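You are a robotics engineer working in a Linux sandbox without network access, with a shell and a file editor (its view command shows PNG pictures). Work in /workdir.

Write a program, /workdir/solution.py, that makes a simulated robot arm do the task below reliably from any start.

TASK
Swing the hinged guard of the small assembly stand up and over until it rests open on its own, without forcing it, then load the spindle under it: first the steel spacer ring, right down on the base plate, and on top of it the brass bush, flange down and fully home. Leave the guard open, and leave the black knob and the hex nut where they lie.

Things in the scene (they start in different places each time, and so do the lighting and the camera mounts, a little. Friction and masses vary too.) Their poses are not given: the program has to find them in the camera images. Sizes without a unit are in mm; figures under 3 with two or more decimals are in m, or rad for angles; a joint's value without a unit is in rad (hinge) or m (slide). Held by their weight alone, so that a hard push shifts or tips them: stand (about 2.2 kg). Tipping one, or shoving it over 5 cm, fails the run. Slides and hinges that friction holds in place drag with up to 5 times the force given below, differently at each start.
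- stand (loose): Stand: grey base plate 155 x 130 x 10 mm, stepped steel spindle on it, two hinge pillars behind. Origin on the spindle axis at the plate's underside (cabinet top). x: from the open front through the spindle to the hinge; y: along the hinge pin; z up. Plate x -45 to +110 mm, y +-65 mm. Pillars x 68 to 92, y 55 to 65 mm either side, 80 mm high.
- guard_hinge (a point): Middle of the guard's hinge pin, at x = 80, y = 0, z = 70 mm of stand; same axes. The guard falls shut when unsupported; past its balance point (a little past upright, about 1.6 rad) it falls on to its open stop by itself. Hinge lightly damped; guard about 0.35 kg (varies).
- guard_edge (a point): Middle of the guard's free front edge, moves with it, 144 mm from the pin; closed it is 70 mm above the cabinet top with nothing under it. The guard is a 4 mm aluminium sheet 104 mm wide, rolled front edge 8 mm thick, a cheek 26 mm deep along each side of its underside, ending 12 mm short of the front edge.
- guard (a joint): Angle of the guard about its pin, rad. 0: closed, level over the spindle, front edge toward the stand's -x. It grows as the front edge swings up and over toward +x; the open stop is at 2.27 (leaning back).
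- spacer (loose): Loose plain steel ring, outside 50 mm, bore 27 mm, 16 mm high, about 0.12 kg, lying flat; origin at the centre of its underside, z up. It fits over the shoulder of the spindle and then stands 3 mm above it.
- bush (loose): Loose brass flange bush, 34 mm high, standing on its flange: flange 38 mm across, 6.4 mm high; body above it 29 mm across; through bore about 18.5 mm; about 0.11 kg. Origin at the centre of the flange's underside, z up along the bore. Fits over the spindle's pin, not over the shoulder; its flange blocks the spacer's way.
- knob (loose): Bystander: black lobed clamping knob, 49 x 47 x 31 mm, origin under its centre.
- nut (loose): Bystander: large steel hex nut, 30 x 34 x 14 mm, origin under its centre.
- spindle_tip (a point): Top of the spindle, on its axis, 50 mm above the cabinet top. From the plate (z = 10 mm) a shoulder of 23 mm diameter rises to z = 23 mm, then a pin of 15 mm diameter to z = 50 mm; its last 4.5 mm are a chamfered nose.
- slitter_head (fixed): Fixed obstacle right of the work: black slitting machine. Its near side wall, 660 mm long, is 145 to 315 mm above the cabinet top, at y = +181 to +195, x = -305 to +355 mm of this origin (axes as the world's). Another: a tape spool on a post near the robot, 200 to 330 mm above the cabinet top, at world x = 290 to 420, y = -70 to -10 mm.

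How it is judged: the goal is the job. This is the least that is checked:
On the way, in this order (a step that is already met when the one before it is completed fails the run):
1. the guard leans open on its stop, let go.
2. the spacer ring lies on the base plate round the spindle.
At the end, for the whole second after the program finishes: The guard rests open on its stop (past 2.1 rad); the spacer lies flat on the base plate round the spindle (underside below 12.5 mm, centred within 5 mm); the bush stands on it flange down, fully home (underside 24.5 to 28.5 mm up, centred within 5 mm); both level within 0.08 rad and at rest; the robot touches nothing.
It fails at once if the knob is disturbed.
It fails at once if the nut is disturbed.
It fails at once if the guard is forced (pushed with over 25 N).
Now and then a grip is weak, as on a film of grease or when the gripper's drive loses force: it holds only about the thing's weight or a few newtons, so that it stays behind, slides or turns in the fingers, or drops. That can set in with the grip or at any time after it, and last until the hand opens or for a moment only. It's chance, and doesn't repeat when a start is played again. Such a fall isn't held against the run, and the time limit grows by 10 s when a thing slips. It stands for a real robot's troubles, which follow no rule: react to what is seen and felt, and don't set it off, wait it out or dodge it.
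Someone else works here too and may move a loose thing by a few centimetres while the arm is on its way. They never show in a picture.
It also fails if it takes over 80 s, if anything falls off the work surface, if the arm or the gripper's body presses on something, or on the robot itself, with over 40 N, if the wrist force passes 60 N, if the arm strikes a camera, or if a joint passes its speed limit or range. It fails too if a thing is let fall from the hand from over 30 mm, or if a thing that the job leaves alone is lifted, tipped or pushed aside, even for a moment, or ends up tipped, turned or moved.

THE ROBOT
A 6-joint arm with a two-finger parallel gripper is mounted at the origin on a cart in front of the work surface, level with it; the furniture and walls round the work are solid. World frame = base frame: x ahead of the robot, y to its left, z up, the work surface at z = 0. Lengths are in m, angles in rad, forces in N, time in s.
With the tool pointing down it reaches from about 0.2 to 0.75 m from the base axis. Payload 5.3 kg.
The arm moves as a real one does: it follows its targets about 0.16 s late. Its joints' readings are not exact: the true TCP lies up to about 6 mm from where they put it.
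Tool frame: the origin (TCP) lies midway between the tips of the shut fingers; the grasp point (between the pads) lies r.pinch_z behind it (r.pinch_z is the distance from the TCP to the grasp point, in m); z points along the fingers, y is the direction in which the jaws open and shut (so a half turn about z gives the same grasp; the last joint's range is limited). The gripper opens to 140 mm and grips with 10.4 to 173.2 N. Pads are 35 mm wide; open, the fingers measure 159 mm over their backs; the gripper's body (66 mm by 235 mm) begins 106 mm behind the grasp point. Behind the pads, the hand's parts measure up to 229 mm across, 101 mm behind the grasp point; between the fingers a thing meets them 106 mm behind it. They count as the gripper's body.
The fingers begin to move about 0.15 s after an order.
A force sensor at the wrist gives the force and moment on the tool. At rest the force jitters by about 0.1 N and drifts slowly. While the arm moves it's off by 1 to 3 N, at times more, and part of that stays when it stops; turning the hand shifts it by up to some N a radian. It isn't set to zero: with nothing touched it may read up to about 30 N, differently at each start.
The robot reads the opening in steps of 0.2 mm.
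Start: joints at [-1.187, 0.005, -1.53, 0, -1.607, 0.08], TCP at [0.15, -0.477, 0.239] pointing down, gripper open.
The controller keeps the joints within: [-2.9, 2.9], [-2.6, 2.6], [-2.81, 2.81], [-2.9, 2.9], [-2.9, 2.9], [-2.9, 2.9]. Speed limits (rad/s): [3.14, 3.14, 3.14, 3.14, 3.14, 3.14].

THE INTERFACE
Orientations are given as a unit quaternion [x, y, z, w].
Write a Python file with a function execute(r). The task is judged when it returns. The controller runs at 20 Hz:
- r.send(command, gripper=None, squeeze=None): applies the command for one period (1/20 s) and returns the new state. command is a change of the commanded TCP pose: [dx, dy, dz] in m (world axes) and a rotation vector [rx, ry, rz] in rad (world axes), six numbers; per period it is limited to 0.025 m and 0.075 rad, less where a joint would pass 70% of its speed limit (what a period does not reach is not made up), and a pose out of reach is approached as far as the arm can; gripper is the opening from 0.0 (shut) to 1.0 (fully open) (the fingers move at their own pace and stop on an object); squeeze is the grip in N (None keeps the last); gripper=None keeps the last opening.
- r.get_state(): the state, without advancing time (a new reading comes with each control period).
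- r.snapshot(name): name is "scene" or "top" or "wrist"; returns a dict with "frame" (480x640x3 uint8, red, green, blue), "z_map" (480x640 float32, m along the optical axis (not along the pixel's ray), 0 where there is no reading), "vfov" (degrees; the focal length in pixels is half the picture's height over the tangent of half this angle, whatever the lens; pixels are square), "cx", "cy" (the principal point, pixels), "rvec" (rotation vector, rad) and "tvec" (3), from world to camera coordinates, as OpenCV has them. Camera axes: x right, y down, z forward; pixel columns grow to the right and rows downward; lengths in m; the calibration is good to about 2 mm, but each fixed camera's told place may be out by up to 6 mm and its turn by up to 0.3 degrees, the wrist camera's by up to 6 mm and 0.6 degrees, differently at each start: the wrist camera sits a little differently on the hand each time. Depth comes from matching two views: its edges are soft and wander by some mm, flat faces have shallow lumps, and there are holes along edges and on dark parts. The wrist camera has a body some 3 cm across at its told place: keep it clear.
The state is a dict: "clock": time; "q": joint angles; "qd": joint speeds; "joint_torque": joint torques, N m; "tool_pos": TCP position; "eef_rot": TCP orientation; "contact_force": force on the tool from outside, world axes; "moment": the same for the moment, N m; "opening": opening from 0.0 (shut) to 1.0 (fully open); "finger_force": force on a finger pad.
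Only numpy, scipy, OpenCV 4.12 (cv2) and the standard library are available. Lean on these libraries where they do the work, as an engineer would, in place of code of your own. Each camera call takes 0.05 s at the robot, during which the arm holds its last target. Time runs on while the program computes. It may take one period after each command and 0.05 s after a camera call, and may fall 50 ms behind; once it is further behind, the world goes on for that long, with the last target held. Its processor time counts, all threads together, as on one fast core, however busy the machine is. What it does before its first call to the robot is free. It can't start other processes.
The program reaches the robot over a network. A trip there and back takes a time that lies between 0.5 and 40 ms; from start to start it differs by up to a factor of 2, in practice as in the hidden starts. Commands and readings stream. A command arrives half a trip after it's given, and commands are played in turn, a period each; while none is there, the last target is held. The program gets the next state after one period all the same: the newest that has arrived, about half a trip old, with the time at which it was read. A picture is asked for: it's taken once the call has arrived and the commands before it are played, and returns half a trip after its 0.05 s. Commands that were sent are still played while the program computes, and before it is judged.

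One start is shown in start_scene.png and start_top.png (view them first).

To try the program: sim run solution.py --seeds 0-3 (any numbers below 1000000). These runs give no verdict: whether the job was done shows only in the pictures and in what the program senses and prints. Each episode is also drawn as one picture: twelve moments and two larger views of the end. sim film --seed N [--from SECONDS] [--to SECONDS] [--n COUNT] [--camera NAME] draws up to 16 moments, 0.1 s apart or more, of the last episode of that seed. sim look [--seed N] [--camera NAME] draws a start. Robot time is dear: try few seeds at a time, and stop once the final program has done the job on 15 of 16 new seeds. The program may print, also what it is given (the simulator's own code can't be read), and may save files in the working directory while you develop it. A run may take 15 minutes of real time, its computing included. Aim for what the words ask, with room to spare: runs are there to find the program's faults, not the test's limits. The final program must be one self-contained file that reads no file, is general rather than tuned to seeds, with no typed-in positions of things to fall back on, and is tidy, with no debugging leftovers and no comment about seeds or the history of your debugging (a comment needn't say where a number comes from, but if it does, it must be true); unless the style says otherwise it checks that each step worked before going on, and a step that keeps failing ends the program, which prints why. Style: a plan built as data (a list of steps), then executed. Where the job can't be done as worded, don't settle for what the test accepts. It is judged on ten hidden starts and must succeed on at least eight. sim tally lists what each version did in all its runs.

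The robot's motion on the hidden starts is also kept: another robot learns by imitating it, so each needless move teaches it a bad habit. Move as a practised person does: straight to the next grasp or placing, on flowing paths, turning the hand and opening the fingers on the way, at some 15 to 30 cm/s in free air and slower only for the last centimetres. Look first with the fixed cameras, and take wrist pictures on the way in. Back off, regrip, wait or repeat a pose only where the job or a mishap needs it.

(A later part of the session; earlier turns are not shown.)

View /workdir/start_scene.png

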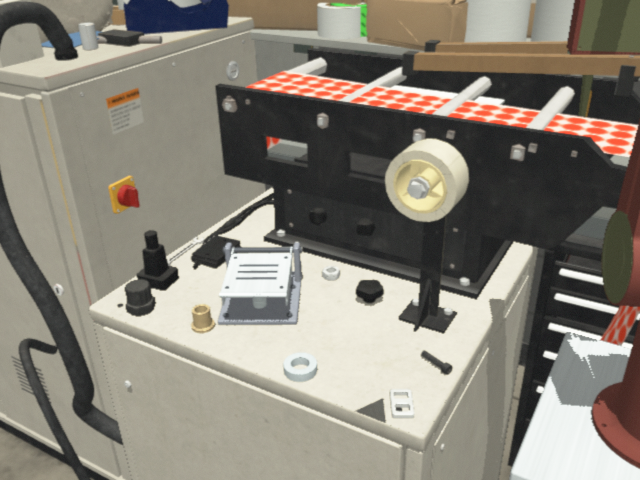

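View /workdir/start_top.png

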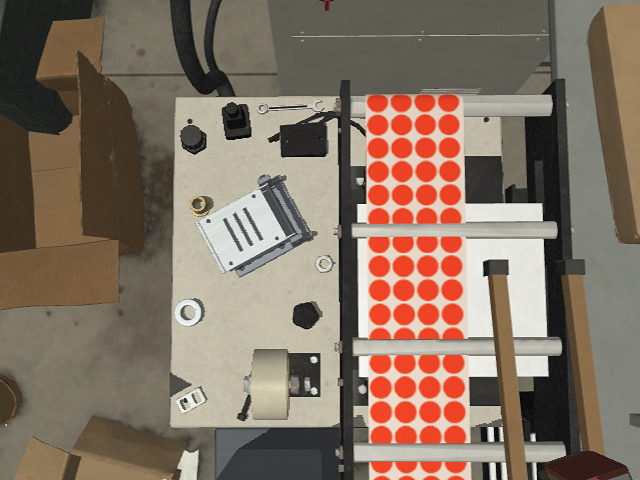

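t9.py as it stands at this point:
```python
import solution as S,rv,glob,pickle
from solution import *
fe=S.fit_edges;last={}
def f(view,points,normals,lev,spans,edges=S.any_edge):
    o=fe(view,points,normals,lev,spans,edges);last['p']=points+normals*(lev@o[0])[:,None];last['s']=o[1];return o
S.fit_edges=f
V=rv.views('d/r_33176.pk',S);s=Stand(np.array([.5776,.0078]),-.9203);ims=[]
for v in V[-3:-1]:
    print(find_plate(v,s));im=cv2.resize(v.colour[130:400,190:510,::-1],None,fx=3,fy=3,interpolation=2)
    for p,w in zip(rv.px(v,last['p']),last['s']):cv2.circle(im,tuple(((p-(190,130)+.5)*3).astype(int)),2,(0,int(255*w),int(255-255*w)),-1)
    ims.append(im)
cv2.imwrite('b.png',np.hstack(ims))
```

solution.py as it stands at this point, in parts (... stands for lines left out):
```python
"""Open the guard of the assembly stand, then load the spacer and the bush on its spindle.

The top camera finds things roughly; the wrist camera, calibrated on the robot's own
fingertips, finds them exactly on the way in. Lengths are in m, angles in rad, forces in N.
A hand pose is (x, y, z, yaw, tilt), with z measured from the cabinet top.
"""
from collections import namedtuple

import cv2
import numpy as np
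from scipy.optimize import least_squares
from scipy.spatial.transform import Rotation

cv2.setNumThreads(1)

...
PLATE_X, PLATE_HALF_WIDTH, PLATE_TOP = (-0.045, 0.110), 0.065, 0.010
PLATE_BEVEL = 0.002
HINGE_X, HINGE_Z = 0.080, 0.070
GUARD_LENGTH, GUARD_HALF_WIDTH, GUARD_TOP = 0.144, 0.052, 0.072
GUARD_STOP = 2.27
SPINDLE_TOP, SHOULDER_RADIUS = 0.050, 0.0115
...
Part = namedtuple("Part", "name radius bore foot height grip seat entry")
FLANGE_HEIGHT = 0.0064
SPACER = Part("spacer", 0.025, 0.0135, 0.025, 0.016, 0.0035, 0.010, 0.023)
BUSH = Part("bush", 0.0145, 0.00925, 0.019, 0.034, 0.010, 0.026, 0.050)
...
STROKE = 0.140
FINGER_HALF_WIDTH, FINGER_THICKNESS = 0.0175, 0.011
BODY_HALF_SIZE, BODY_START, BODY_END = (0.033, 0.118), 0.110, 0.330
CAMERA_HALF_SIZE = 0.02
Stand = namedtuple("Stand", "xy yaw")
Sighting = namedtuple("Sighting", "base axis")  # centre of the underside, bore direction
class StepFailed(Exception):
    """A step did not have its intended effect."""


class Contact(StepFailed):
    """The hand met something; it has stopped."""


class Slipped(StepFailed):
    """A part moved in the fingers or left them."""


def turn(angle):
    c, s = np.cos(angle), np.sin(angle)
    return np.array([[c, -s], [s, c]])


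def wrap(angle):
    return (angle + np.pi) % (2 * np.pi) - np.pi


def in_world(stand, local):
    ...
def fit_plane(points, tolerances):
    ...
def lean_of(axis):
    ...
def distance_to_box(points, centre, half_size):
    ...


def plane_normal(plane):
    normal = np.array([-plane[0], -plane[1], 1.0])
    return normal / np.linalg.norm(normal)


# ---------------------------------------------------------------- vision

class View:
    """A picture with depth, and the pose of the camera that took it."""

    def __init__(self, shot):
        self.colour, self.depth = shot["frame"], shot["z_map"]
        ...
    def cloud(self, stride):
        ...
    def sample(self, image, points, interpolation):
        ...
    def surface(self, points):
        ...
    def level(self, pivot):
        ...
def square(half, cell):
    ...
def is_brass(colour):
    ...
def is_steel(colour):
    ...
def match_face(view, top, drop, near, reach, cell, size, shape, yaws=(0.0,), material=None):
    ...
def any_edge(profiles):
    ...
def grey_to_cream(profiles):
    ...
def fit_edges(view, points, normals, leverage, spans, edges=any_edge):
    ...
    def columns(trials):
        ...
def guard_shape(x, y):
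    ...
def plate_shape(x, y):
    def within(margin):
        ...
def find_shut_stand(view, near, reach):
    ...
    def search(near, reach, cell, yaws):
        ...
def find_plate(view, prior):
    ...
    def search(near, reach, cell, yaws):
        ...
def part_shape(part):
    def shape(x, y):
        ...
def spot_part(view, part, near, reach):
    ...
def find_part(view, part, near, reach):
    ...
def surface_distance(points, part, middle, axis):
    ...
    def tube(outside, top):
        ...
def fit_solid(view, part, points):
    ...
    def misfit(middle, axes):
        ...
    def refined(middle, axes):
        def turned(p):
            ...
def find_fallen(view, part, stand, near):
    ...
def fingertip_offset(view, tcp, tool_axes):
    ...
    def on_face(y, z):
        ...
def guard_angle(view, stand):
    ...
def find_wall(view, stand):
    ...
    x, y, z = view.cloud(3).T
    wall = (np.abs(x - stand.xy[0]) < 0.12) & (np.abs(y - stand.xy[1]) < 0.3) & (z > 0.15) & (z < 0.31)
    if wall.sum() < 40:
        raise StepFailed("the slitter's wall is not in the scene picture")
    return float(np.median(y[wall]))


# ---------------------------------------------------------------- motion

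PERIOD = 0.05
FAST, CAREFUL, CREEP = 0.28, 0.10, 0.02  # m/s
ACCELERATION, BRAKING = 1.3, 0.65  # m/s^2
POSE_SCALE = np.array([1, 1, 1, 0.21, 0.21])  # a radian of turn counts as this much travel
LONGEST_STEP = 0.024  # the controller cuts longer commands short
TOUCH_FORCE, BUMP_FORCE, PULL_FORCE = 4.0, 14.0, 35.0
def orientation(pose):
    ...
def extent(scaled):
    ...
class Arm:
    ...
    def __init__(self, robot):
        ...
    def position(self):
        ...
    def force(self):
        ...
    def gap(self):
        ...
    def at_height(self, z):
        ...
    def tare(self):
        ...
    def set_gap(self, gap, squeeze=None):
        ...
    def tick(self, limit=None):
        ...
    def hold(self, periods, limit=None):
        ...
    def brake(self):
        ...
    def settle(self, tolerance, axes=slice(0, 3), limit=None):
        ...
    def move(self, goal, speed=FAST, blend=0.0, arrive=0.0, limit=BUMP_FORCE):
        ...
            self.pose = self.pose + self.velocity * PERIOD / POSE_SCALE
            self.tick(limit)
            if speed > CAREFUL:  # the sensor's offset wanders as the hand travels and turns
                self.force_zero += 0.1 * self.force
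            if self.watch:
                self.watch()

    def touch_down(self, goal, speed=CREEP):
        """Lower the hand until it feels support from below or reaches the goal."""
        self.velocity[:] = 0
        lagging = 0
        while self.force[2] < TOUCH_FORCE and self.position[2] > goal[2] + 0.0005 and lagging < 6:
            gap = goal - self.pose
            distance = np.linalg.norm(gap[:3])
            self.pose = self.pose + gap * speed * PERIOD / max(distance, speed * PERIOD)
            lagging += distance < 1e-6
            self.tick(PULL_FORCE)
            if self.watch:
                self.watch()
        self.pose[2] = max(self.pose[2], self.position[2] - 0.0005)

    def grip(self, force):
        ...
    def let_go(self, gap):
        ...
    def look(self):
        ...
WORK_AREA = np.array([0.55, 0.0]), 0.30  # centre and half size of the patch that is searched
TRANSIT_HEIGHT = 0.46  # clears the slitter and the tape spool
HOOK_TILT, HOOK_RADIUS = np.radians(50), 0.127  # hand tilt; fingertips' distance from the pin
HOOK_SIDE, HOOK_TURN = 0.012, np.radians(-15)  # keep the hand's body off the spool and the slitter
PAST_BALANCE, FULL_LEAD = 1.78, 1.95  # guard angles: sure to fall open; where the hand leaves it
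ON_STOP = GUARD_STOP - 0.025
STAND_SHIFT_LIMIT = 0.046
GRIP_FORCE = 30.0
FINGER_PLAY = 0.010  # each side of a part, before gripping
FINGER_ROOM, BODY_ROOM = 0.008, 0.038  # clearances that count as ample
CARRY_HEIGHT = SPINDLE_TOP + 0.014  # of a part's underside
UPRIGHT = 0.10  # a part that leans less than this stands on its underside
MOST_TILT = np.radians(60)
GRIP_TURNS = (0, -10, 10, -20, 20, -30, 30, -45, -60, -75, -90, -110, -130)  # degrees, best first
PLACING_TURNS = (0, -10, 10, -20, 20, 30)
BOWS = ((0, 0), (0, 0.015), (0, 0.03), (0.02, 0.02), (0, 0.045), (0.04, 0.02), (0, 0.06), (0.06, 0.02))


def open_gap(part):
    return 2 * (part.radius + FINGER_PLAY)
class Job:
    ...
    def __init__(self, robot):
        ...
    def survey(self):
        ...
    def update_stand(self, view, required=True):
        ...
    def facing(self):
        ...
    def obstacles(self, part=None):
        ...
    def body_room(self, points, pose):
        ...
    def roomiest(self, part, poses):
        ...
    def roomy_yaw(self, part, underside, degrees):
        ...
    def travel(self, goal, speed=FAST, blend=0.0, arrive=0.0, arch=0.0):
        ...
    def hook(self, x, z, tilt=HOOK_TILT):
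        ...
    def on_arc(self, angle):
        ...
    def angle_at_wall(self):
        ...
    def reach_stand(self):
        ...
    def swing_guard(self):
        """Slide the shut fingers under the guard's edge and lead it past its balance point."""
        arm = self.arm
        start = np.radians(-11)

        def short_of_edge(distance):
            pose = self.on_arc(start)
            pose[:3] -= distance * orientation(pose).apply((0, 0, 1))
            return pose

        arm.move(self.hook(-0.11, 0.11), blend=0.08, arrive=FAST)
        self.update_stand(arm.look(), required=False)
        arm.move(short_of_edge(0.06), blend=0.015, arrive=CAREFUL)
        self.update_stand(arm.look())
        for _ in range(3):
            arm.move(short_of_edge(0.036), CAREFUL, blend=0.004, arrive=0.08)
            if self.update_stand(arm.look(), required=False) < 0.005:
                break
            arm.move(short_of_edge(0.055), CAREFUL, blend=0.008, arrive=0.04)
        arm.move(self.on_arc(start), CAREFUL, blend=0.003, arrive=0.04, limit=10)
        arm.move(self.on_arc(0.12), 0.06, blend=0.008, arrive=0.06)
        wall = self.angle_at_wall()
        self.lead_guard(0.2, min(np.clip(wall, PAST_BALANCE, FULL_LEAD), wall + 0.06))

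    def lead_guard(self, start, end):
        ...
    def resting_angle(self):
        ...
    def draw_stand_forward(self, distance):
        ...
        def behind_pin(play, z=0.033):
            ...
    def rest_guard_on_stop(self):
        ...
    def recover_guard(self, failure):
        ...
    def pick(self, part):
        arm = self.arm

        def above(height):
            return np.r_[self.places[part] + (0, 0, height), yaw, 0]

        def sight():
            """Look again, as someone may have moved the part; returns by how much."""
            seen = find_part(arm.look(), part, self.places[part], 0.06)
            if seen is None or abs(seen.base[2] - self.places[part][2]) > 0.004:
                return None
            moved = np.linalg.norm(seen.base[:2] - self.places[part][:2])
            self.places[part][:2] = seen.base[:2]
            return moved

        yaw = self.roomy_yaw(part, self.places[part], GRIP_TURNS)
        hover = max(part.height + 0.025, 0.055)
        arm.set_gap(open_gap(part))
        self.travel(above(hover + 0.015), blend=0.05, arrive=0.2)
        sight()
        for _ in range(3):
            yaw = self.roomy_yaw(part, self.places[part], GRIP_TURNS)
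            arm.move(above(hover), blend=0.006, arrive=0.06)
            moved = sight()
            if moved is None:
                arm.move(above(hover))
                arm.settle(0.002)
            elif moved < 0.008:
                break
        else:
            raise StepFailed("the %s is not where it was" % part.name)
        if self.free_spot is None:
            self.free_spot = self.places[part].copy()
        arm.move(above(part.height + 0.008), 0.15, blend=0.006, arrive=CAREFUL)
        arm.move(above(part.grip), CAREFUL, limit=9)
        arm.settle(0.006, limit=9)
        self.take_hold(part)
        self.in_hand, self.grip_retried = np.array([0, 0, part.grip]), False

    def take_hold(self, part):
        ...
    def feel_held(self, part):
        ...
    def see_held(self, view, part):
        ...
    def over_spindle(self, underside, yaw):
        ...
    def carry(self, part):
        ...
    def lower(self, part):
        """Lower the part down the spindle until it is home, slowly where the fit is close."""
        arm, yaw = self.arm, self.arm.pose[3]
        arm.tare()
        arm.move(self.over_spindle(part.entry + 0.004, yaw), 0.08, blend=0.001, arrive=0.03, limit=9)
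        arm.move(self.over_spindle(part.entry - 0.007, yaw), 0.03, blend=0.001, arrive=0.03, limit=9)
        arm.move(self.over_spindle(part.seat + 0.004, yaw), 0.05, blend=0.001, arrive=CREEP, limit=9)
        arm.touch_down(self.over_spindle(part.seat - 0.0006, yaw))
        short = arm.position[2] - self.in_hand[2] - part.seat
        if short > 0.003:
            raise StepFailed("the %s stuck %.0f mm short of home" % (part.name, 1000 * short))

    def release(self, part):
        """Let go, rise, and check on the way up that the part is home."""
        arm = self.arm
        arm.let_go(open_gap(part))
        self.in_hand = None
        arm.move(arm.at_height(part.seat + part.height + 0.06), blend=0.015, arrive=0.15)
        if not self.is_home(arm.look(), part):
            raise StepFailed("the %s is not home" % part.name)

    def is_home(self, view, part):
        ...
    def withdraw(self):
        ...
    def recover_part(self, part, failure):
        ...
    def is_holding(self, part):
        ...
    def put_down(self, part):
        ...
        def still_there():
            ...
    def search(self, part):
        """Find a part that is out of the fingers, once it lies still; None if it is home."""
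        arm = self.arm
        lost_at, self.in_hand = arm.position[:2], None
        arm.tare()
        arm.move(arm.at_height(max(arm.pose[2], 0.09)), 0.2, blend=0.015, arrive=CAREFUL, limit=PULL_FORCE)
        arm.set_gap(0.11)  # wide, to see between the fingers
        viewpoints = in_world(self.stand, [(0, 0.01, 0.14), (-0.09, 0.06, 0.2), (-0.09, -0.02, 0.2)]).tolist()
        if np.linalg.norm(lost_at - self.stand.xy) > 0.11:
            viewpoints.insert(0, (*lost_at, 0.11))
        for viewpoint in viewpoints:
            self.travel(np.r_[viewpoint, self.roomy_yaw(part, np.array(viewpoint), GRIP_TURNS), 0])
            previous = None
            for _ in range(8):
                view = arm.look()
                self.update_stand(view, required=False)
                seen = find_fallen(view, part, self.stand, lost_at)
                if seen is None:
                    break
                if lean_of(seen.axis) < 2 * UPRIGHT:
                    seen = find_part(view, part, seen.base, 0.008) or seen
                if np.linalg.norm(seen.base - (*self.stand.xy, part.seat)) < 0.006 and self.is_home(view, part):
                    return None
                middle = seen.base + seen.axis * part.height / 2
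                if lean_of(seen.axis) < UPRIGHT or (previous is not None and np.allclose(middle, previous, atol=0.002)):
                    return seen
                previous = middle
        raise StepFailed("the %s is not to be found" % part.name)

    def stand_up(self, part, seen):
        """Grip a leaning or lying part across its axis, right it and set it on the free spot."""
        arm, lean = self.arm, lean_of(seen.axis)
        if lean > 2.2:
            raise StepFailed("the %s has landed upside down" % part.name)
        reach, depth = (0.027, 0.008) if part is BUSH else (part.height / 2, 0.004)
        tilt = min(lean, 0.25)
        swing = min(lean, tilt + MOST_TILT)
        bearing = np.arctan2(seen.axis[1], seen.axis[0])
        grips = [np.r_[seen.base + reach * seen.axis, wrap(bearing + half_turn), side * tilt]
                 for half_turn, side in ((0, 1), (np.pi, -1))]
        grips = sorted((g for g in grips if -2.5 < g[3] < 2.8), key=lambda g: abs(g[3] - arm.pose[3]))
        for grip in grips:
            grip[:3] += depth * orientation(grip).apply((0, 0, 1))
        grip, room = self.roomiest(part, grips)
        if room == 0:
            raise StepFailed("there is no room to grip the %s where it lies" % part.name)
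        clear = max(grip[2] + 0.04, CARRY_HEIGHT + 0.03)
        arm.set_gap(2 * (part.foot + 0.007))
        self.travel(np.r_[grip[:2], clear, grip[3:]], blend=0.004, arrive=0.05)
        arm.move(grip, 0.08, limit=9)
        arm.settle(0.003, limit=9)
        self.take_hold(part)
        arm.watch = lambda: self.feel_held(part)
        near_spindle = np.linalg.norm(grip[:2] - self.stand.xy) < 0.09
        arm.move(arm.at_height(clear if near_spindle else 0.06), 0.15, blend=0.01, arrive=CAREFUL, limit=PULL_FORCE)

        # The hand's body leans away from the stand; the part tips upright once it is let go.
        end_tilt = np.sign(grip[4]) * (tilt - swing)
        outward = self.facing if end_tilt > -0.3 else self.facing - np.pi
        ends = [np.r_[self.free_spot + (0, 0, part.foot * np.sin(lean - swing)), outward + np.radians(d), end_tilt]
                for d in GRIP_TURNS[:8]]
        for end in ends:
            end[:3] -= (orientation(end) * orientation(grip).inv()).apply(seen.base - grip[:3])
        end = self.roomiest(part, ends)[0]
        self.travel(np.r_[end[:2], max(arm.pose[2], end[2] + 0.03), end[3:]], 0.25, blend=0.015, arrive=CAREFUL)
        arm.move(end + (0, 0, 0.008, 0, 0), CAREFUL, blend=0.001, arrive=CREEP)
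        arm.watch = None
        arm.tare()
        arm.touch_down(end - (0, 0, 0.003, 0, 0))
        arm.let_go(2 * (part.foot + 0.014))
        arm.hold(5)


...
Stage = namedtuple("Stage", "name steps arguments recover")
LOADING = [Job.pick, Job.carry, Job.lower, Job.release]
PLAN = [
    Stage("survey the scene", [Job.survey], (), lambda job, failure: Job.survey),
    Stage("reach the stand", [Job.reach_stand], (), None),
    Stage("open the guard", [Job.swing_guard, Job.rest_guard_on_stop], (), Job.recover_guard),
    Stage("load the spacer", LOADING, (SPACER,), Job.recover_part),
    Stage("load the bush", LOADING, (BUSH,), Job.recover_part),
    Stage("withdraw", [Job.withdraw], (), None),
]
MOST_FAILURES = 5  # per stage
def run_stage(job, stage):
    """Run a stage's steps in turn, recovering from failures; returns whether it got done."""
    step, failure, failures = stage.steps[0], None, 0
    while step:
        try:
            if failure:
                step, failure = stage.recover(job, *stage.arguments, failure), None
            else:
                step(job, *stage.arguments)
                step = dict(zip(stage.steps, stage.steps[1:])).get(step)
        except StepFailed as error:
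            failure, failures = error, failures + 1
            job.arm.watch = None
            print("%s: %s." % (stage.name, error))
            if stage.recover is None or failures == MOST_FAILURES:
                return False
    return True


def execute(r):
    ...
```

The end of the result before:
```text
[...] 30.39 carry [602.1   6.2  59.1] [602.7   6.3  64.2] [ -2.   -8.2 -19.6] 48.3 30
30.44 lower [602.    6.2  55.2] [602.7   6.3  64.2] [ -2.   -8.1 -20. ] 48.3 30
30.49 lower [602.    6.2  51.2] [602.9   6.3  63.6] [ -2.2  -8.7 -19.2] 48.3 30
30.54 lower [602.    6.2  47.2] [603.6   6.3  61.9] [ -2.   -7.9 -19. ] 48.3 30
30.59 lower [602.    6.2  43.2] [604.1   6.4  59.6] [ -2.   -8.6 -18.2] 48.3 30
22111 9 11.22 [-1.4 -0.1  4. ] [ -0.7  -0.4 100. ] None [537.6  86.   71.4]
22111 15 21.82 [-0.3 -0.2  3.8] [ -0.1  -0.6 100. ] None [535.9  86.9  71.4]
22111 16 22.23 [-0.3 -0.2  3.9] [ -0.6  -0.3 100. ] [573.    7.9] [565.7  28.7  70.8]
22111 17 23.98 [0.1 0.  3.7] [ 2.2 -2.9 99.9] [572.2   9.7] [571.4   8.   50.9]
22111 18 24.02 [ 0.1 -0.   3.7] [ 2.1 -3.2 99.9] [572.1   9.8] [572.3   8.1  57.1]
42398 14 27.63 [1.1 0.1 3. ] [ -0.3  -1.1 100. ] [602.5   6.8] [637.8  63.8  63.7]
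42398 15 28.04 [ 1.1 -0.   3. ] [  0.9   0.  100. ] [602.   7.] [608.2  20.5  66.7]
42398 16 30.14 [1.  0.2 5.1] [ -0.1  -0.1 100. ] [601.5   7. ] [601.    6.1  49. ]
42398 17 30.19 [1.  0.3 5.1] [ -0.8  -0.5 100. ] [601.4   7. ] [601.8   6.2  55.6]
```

```bash
cd /workdir; sed -i "s/r_33176/r_22111/; s/\[.5776,.0078\]),-.9203/[.5717,.0101]),-.917/; s/V\[-3:-1\]/V[16:18]/; s/print(find_plate(v,s))/print(find_plate(v,s),last['s'][:50].sum(),last['s'][50:].sum())/" t9.py; python3 t9.py
```

View /workdir/b.png

```text
Stand(xy=array([0.57295115, 0.00791301]), yaw=np.float64(-0.9143679353181493)) 26.457651 34.680195
Stand(xy=array([0.57216691, 0.00968081]), yaw=np.float64(-0.916345613687699)) 32.384785 41.865868
```

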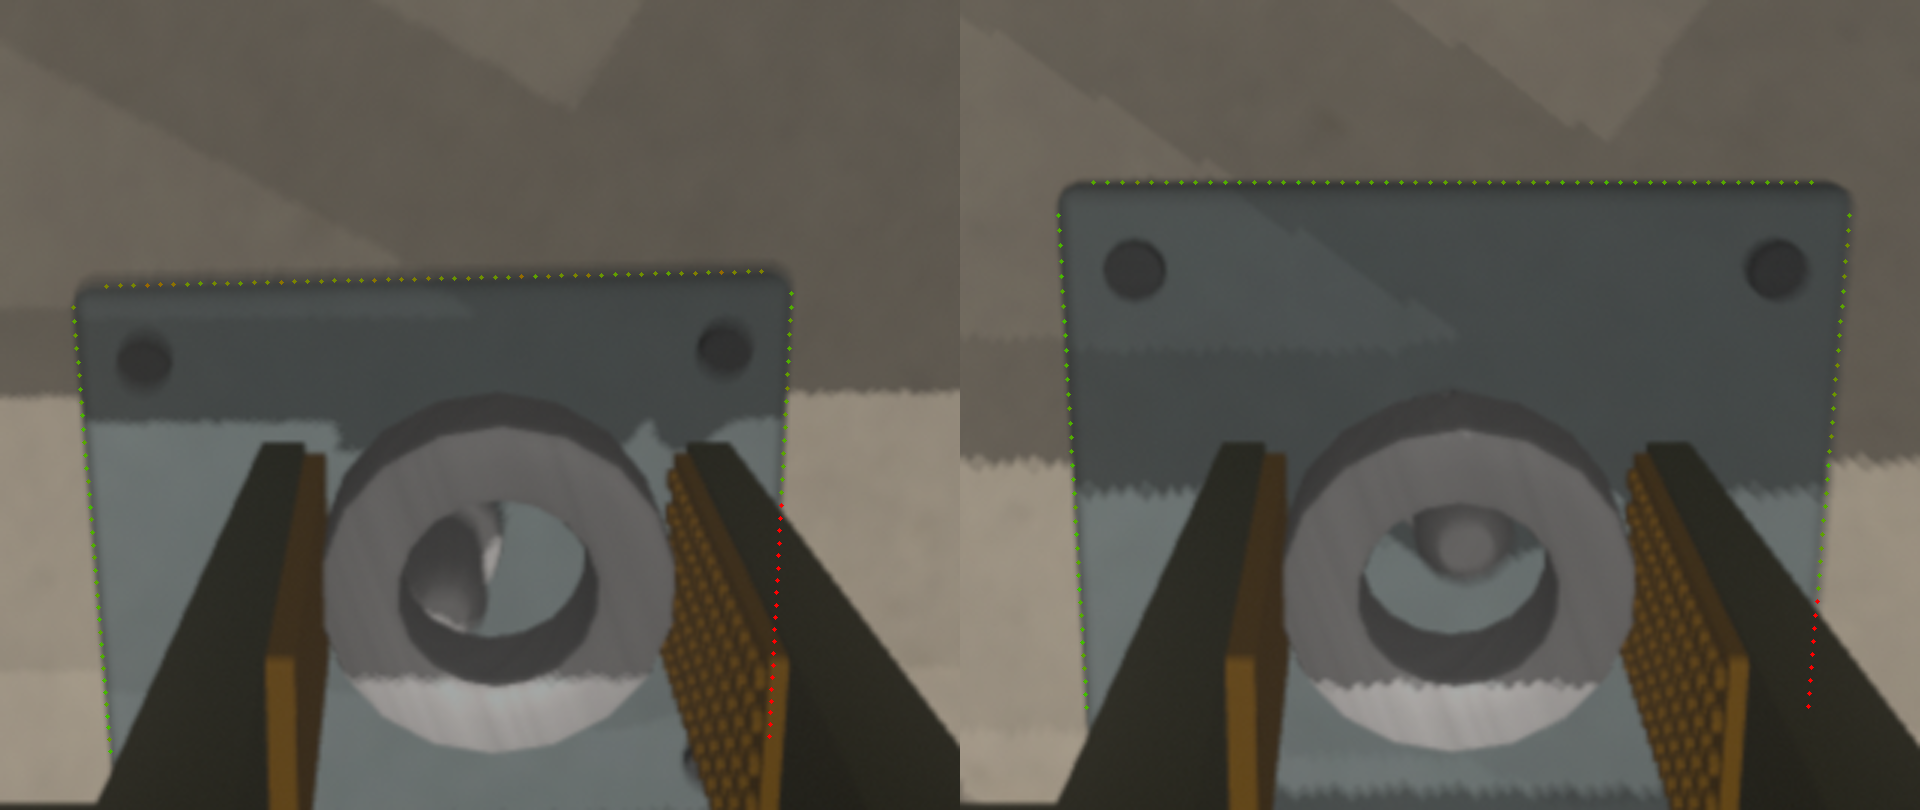

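```bash
cd /workdir; python3 - <<'E'
exec(open('ed.py').read())
between("        for _ in range(3):\n            arm.move(self.over_spindle(CARRY","    def release",'''        for _ in range(3):  # the deciding picture is taken as the hand slows, free of motion blur
            arm.move(self.over_spindle(CARRY_HEIGHT, yaw), 0.2, blend=0.008, arrive=0.08)
            arm.move(self.over_spindle(SPINDLE_TOP + 0.006, yaw), CAREFUL)
            arm.settle(0.004, slice(0, 2), BUMP_FORCE)
            view = arm.look()
            self.see_held(view, part)
            if self.update_stand(view) < 0.02:
                break
        arm.move(self.over_spindle(SPINDLE_TOP + 0.003, yaw), CAREFUL)
        arm.settle(0.0012 if part is BUSH else 0.003, slice(0, 2), BUMP_FORCE)
        self.feel_held(part)
        arm.watch = None

    def lower(self, part):
        """Lower the part down the spindle until it is home, slowly where the fit is close."""
        arm, yaw = self.arm, self.arm.pose[3]
        arm.tare()
        with suppress(Contact):  # the height at which it stops tells whether it is home
            arm.move(self.over_spindle(part.entry + 0.004, yaw), 0.08, blend=0.001, arrive=0.03, limit=9)
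            arm.move(self.over_spindle(part.entry - 0.007, yaw), 0.03, blend=0.001, arrive=0.03, limit=9)
            arm.move(self.over_spindle(part.seat + 0.004, yaw), 0.05, blend=0.001, arrive=CREEP, limit=9)
            arm.touch_down(self.over_spindle(part.seat - 0.0006, yaw))
        short = arm.position[2] - self.in_hand[2] - part.seat
        if short > 0.007:
            raise StepFailed("the %s stuck %.0f mm short of home" % (part.name, 1000 * short))

''')
rep("from collections import namedtuple\n","from collections import namedtuple\nfrom contextlib import suppress\n")
rep('''class Slipped(StepFailed):
    """A part moved in the fingers or left them."""
''','''class Slipped(StepFailed):
    """A part moved in the fingers or left them."""


class Hopeless(StepFailed):
    """Trying again would not help."""
''')
rep('''StepFailed("the %s has landed upside down"''','''Hopeless("the %s has landed upside down"''')
rep('''StepFailed("there is no room to grip''','''Hopeless("there is no room to grip''')
rep('''StepFailed("the %s is not to be found"''','''Hopeless("the %s is not to be found"''')
rep("if stage.recover is None or failures == MOST_FAILURES:","if stage.recover is None or failures == MOST_FAILURES or isinstance(error, Hopeless):")
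rep('''    def touch_down(''','''    def catch_up(self):
        """Come to rest, and make up whatever the controller cut off near a joint's limits."""
        for _ in range(8):
            self.hold(1)
            if np.abs(self.state["qd"]).max() < 0.04:
                break
        turned = Rotation.from_quat(self.state["eef_rot"])
        missed = self.state["tool_pos"] - self.sent_position
        if np.linalg.norm(missed) > 0.005 or (turned * self.sent_turn.inv()).magnitude() > 0.03:
            goal, axes = self.pose.copy(), turned.as_matrix()
            self.pose[:3] += missed
            self.pose[3:] = np.arctan2(axes[1, 0], axes[0, 0]), -np.arcsin(axes[2, 0])
            self.sent_position, self.sent_turn = self.sent_position + missed, turned
            self.move(goal, CAREFUL)

    def touch_down(''')
rep('''            self.travel(np.r_[viewpoint, self.roomy_yaw(part, np.array(viewpoint), GRIP_TURNS), 0])
''','''            self.travel(np.r_[viewpoint, self.roomy_yaw(part, np.array(viewpoint), GRIP_TURNS), 0])
            arm.catch_up()
''')
rep('''        arm.move(arm.at_height(max(arm.pose[2], 0.09)), 0.2, blend=0.015, arrive=CAREFUL, limit=PULL_FORCE)
''','''        arm.move(arm.at_height(max(arm.pose[2], 0.09)), 0.2, blend=0.015, arrive=CAREFUL, limit=PULL_FORCE)
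        if abs(arm.pose[4]) > 0.3:
            arm.move(np.r_[arm.pose[:2], 0.1, arm.pose[3], 0], blend=0.015, arrive=CAREFUL)
''')
between("        self.travel(np.r_[grip[:2], clear","# -----------------------------------------------------------" ,'''        self.travel(np.r_[grip[:2], clear, grip[3], 0], blend=0.015, arrive=CAREFUL)
        arm.move(np.r_[grip[:2], clear - 0.015, grip[3:]])
        arm.catch_up()
        arm.move(grip, 0.08, limit=9)
        arm.settle(0.003, limit=9)
        self.take_hold(part)
        arm.watch = lambda: self.feel_held(part)
        height = clear if np.linalg.norm(grip[:2] - self.stand.xy) < 0.09 else 0.05
        arm.move(arm.at_height(height), 0.15, blend=0.01, arrive=CAREFUL, limit=PULL_FORCE)
        ends = [np.r_[self.free_spot + (0, 0, part.foot * np.sin(lean - swing)), yaw, end_tilt]
                for yaw in (self.facing if end_tilt > -0.3 else self.facing - np.pi) + np.radians(PLACING_TURNS)]
        for end in ends:
            end[:3] -= (orientation(end) * orientation(grip).inv()).apply(seen.base - grip[:3])
        end = self.roomiest(part, ends)[0]
        self.travel(np.r_[end[:2], height, end[3], 0], 0.25, blend=0.015, arrive=CAREFUL)
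        arm.move(end + (0, 0, 0.015, 0, 0), 0.2)
        arm.catch_up()
        arm.watch = None
        arm.tare()
        arm.touch_down(end - (0, 0, 0.003, 0, 0), 0.03)
        arm.let_go(2 * (part.foot + 0.014))
        arm.hold(5)


''')
rep('''        clear = max(grip[2] + 0.04, CARRY_HEIGHT + 0.03)
''','''        clear, end_tilt = max(grip[2] + 0.05, CARRY_HEIGHT + 0.03), np.sign(grip[4]) * (tilt - swing)
''')
rep('''        """Grip a leaning or lying part across its axis, right it and set it on the free spot."""''','''        """Grip a leaning or lying part across its axis, right it and set it on the free spot.

        The hand turns while upright and only then tilts, with its body away from the stand.
        What lean is left is small enough for the part to tip on to its underside when let go.
        """''')
rep('''        self.in_hand, self.grip_retried''','''        self.in_hand, self.grip_retried''')
rep("        grips = sorted((g for g in grips if -2.5 < g[3] < 2.8), key=lambda g: abs(g[3] - arm.pose[3]))","        grips = sorted((g for g in grips if -2.4 < g[3] < 2.8), key=lambda g: abs(g[3] - arm.pose[3]))")
save()
E
sed -n '/def stand_up/,/the plan/p' solution.py; python3 - <<'E'
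import pickle,numpy as np
np.set_printoptions(precision=2,suppress=True)
for f in('42398','22111'):
  log,pics=pickle.load(open('d/r_%s.pk'%f,'rb'))
  for p,s,n in log:
    if n=='touch_down' or (n=='stand_up' and abs(p[4])>.6 and s['finger_force']<1):print(f,p,s['q']);break
  Q=np.array([s['q'] for p,s,n in log]);print(Q.min(0),Q.max(0))
E
```

```text
    def stand_up(self, part, seen):
        """Grip a leaning or lying part across its axis, right it and set it on the free spot.

        The hand turns while upright and only then tilts, with its body away from the stand.
        What lean is left is small enough for the part to tip on to its underside when let go.
        """
        arm, lean = self.arm, lean_of(seen.axis)
        if lean > 2.2:
            raise Hopeless("the %s has landed upside down" % part.name)
        reach, depth = (0.027, 0.008) if part is BUSH else (part.height / 2, 0.004)
        tilt = min(lean, 0.25)
        swing = min(lean, tilt + MOST_TILT)
        bearing = np.arctan2(seen.axis[1], seen.axis[0])
        grips = [np.r_[seen.base + reach * seen.axis, wrap(bearing + half_turn), side * tilt]
                 for half_turn, side in ((0, 1), (np.pi, -1))]
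        grips = sorted((g for g in grips if -2.4 < g[3] < 2.8), key=lambda g: abs(g[3] - arm.pose[3]))
        for grip in grips:
            grip[:3] += depth * orientation(grip).apply((0, 0, 1))
        grip, room = self.roomiest(part, grips)
        if room == 0:
            raise Hopeless("there is no room to grip the %s where it lies" % part.name)
        clear, end_tilt = max(grip[2] + 0.05, CARRY_HEIGHT + 0.03), np.sign(grip[4]) * (tilt - swing)
        arm.set_gap(2 * (part.foot + 0.007))
        self.travel(np.r_[grip[:2], clear, grip[3], 0], blend=0.015, arrive=CAREFUL)
        arm.move(np.r_[grip[:2], clear - 0.015, grip[3:]])
        arm.catch_up()
        arm.move(grip, 0.08, limit=9)
        arm.settle(0.003, limit=9)
        self.take_hold(part)
        arm.watch = lambda: self.feel_held(part)
        height = clear if np.linalg.norm(grip[:2] - self.stand.xy) < 0.09 else 0.05
        arm.move(arm.at_height(height), 0.15, blend=0.01, arrive=CAREFUL, limit=PULL_FORCE)
        ends = [np.r_[self.free_spot + (0, 0, part.foot * np.sin(lean - swing)), yaw, end_tilt]
                for yaw in (self.facing if end_tilt > -0.3 else self.facing - np.pi) + np.radians(PLACING_TURNS)]
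        for end in ends:
            end[:3] -= (orientation(end) * orientation(grip).inv()).apply(seen.base - grip[:3])
        end = self.roomiest(part, ends)[0]
        self.travel(np.r_[end[:2], height, end[3], 0], 0.25, blend=0.015, arrive=CAREFUL)
        arm.move(end + (0, 0, 0.015, 0, 0), 0.2)
        arm.catch_up()
        arm.watch = None
        arm.tare()
        arm.touch_down(end - (0, 0, 0.003, 0, 0), 0.03)
        arm.let_go(2 * (part.foot + 0.014))
        arm.hold(5)


# ---------------------------------------------------------------- the plan
42398 [0.49 0.08 0.03 2.28 1.05] [ 1.01  0.33 -2.23 -1.04 -1.29 -0.58]
[-1.19 -0.12 -2.23 -1.04 -2.04 -2.21] [ 1.01  0.73 -1.01  0.25 -1.13  2.68]
[-1.19 -0.15 -2.17 -0.93 -2.04 -2.15] [ 1.09  0.6  -1.02  0.22 -1.12  0.08]
```

```bash
cd /workdir; python3 - <<'E'
exec(open('ed.py').read())
between("        grips = sorted((g for g in grips","        for grip in grips:",'''
        def finish(grip):
            """Yaw and tilt at which the hand lets go."""
            end_tilt = np.sign(grip[4]) * (tilt - swing)
            return (self.facing if end_tilt > -0.3 else self.facing - np.pi), end_tilt

        def turning(grip):
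            return np.abs(np.diff([arm.pose[3], grip[3], finish(grip)[0], self.facing])).sum()

        grips = sorted((grip for grip in grips if YAW_RANGE[0] < grip[3] < YAW_RANGE[1]), key=turning)
''')
rep("clear, end_tilt = max(grip[2] + 0.05, CARRY_HEIGHT + 0.03), np.sign(grip[4]) * (tilt - swing)","clear, (end_yaw, end_tilt) = max(grip[2] + 0.05, CARRY_HEIGHT + 0.03), finish(grip)")
rep("for yaw in (self.facing if end_tilt > -0.3 else self.facing - np.pi) + np.radians(PLACING_TURNS)]","for yaw in end_yaw + np.radians(PLACING_TURNS)]")
rep("MOST_TILT = np.radians(60)\n","MOST_TILT, YAW_RANGE = np.radians(60), (-2.4, 2.8)  # within the wrist joints' ranges\n")
save()
E
cat solution.py dev.py drop.py > ex.py; sim run ex.py --seeds 13,20,22-25 | grep -v -e fit_solid -e guard_angle
```

```text
seed 13: ran (36.85 s, 0.92 s of it while the program computed)
  peaks (forces smoothed over 0.04 s; joint_speed as a share of its limit): {'wrist_N': 8.91, 'joint_speed': 0.3}; upsets: ['stand was moved 32 mm at 3.9 s']
  printed:
    The slitter stops the guard at 1.73 rad: sliding the stand forward.
    The stand may be slid no further: the guard leans on the slitter, at 2.15 rad.
      DROP 0 0.07974894647314343 17.3167
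    load the spacer: the grip on the spacer is weak.
      18.81 #18 find_fallen [[0.5267, 0.1342, -0.0002], [-0.0078, 0.0045, 1.0]]
    load the bush: the grip on the bush is weak.
      29.02 #26 find_fallen [[0.6905, 0.0975, -0.0008], [-0.0026, -0.0044, 1.0]]
      DROP 1 0.07921590077232635 31.325
    load the bush: the grip on the bush is weak.
      32.75 #30 find_fallen [[0.6671, 0.1683, 0.0131], [0.7525, -0.657, 0.0461]]
      32.81 #31 find_fallen None
      33.76 #32 find_fallen None
      34.82 #33 find_fallen None
    load the bush: the bush is not to be found.
    Stopped: could not load the bush.
    final [[0.5727, 0.003], -0.9922] [[-0.0003, -0.0004, 0.0103], [0.1174, 0.094, -0.0]]
    clear spool,wall [0.025 0.038]
    saved d/r_25606.pk t=35.5
seed 20: ran (49.01 s, 1.27 s of it while the program computed)
  peaks (forces smoothed over 0.04 s; joint_speed as a share of its limit): {'wrist_N': 25.96, 'joint_speed': 0.46}; upsets: ['stand was moved 26 mm at 4.1 s']
  printed:
      DROP 0 0.09551464645258914 10.7917
    load the spacer: the grip on the spacer is weak.
      12.43 #10 find_fallen [[0.5335, 0.0831, 0.0243], [0.7509, -0.6599, 0.0255]]
      12.58 #11 find_fallen [[0.5339, 0.0825, 0.024], [0.7443, -0.6668, 0.0386]]
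      20.61 #12 find_fallen [[0.4851, 0.1131, 0.0001], [0.0095, -0.0031, 0.9999]]
      DROP 1 0.09131665767025844 28.1833
    load the bush: the grip on the bush is weak.
      29.62 #21 find_fallen [[0.6347, 0.0851, 0.0184], [0.7667, 0.6279, -0.1338]]
      29.78 #22 find_fallen [[0.6348, 0.0847, 0.0184], [0.7644, 0.631, -0.1325]]
      42.42 #23 find_fallen [[0.6727, 0.0995, -0.0004], [0.0065, 0.0095, 0.9999]]
    Done: the guard is open, the spacer and the bush are home.
    final [[0.5739, 0.0201], -1.1567] [[0.0005, -0.0005, 0.0103], [-0.0002, -0.0018, 0.0259]]
    clear spool,wall [0.022 0.072]
    saved d/r_110807.pk t=47.7
seed 22: ran (38.82 s, 0.92 s of it while the program computed)
  peaks (forces smoothed over 0.04 s; joint_speed as a share of its limit): {'wrist_N': 11.09, 'joint_speed': 0.59}
  printed:
      DROP 0 0.09188287355202061 10.6833
    load the spacer: the grip on the spacer is weak.
      12.25 #9 find_fallen [[0.6738, 0.0795, 0.0], [-0.0022, 0.0036, 1.0]]
      DROP 1 0.07821508554574913 21.375
    load the bush: the grip on the bush is weak.
      22.76 #18 find_fallen [[0.5348, 0.1367, 0.0189], [0.7114, -0.685, -0.1572]]
      22.93 #19 find_fallen [[0.5343, 0.1359, 0.019], [0.7463, -0.6463, -0.1592]]
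      31.75 #20 find_fallen [[0.4786, 0.0942, -0.0004], [0.0031, 0.0044, 1.0]]
    Done: the guard is open, the spacer and the bush are home.
    final [[0.6018, 0.0071], -0.8605] [[0.0003, -0.0004, 0.0106], [0.0002, 0.0003, 0.0264]]
    clear spool,wall [0.003 0.05 ]
    saved d/r_43503.pk t=37.5
seed 23: ran (70.1 s, 1.76 s of it while the program computed)
  peaks (forces smoothed over 0.04 s; joint_speed as a share of its limit): {'wrist_N': 13.83, 'joint_speed': 0.51}; upsets: ['stand was moved 27 mm at 4.0 s']
  printed:
      DROP 0 0.04354583929687995 11.7333
    load the spacer: the grip on the spacer is weak.
      13.28 #10 find_fallen [[0.6317, 0.052, 0.0337], [-0.8206, -0.5714, 0.0104]]
      13.45 #11 find_fallen [[0.619, 0.0424, 0.0335], [0.813, 0.5803, 0.0477]]
      25.53 #12 find_fallen [[0.6754, 0.0949, -0.0003], [0.0147, 0.0003, 0.9999]]
      DROP 1 0.07774151963983178 34.3167
    load the bush: the grip on the bush is weak.
      35.72 #21 find_fallen [[0.524, 0.0753, 0.0183], [0.1993, 0.9717, -0.127]]
      35.87 #22 find_fallen [[0.5201, 0.0761, 0.0183], [0.2161, 0.9667, -0.137]]
      36.03 #23 find_fallen [[0.5221, 0.0758, 0.018], [0.1908, 0.9741, -0.1217]]
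      48.42 #24 find_fallen [[0.4464, 0.1147, -0.0006], [0.0043, -0.0119, 0.9999]]
    load the bush: the bush stuck 22 mm short of home.
    load the bush: the bush stuck 20 mm short of home.
      59.17 #31 find_fallen [[0.4463, 0.1162, -0.0005], [0.0013, 0.0075, 1.0]]
    load the bush: the grip on the bush is weak.
      62.60 #34 find_fallen [[0.4415, 0.1132, -0.0007], [-0.0001, 0.0035, 1.0]]
    Done: the guard is open, the spacer and the bush are home.
    final [[0.5865, 0.0148], -1.004] [[0.0019, 0.0054, 0.0104], [-0.0001, -0.0006, 0.026]]
    clear spool,wall [0.012 0.067]
    saved d/r_135355.pk t=68.8
seed 24: ran (51.33 s, 1.3 s of it while the program computed)
  peaks (forces smoothed over 0.04 s; joint_speed as a share of its limit): {'wrist_N': 12.53, 'joint_speed': 0.58}; upsets: ['stand was moved 35 mm at 4.1 s']
  printed:
      DROP 0 0.06642150693354523 11.4917
    load the spacer: the grip on the spacer is weak.
      12.98 #11 find_fallen [[0.6327, 0.0501, 0.0047], [0.158, 0.1342, 0.9783]]
      13.12 #12 find_fallen [[0.6329, 0.0505, 0.0045], [0.1598, 0.1343, 0.978]]
      21.59 #13 find_fallen [[0.6774, 0.125, -0.0002], [-0.0077, -0.0041, 1.0]]
      DROP 1 0.0724141852511315 29.9583
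    load the bush: the grip on the bush is weak.
      31.41 #22 find_fallen [[0.6215, 0.0615, 0.0183], [0.1706, 0.9752, -0.1412]]
      31.56 #23 find_fallen [[0.6256, 0.0606, 0.0179], [0.1597, 0.979, -0.127]]
      31.71 #24 find_fallen [[0.6259, 0.0607, 0.0179], [0.1301, 0.9834, -0.1265]]
      43.88 #25 find_fallen [[0.443, 0.111, -0.0009], [-0.0016, -0.0059, 1.0]]
    Done: the guard is open, the spacer and the bush are home.
    final [[0.5632, -0.004], -0.8545] [[0.0, 0.0002, 0.0101], [0.0002, -0.0006, 0.0254]]
    clear spool,wall [0.012 0.046]
    saved d/r_19121.pk t=50.0
seed 25: ran (46.67 s, 1.25 s of it while the program computed)
  peaks (forces smoothed over 0.04 s; joint_speed as a share of its limit): {'wrist_N': 23.19, 'joint_speed': 0.46}
  printed:
    The slitter stops the guard at 2.14 rad: sliding the stand forward.
      DROP 0 0.1198111001908212 13.8583
    load the spacer: the grip on the spacer is weak.
      15.45 #13 find_fallen [[0.5494, 0.0628, 0.0055], [-0.1672, 0.1657, 0.9719]]
      15.60 #14 find_fallen [[0.5493, 0.063, 0.0055], [-0.1658, 0.1667, 0.972]]
      22.38 #15 find_fallen [[0.476, 0.1001, -0.0002], [-0.0012, -0.0051, 1.0]]
      DROP 1 0.1083830359141198 30.0083
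    load the bush: the grip on the bush is weak.
      31.57 #24 find_fallen [[0.6135, 0.0884, 0.0046], [0.2068, 0.1986, 0.958]]
      31.72 #25 find_fallen [[0.6134, 0.0884, 0.0042], [0.2167, 0.2024, 0.955]]
      39.55 #26 find_fallen [[0.6928, 0.1066, -0.0005], [-0.0129, -0.0, 0.9999]]
    Done: the guard is open, the spacer and the bush are home.
    final [[0.5803, 0.006], -0.8083] [[0.0005, -0.0002, 0.0104], [0.0002, -0.0003, 0.0259]]
    clear spool,wall [0.019 0.046]
    saved d/r_8240.pk t=45.4
seed 13 drawn, picture: /workdir/pics/film_47_13.png
seed 20 drawn, picture: /workdir/pics/film_47_20.png
seed 22 drawn, picture: /workdir/pics/film_47_22.png
seed 23 drawn, picture: /workdir/pics/film_47_23.png
seed 24 drawn, picture: /workdir/pics/film_47_24.png
seed 25 drawn, picture: /workdir/pics/film_47_25.png
6 run
```

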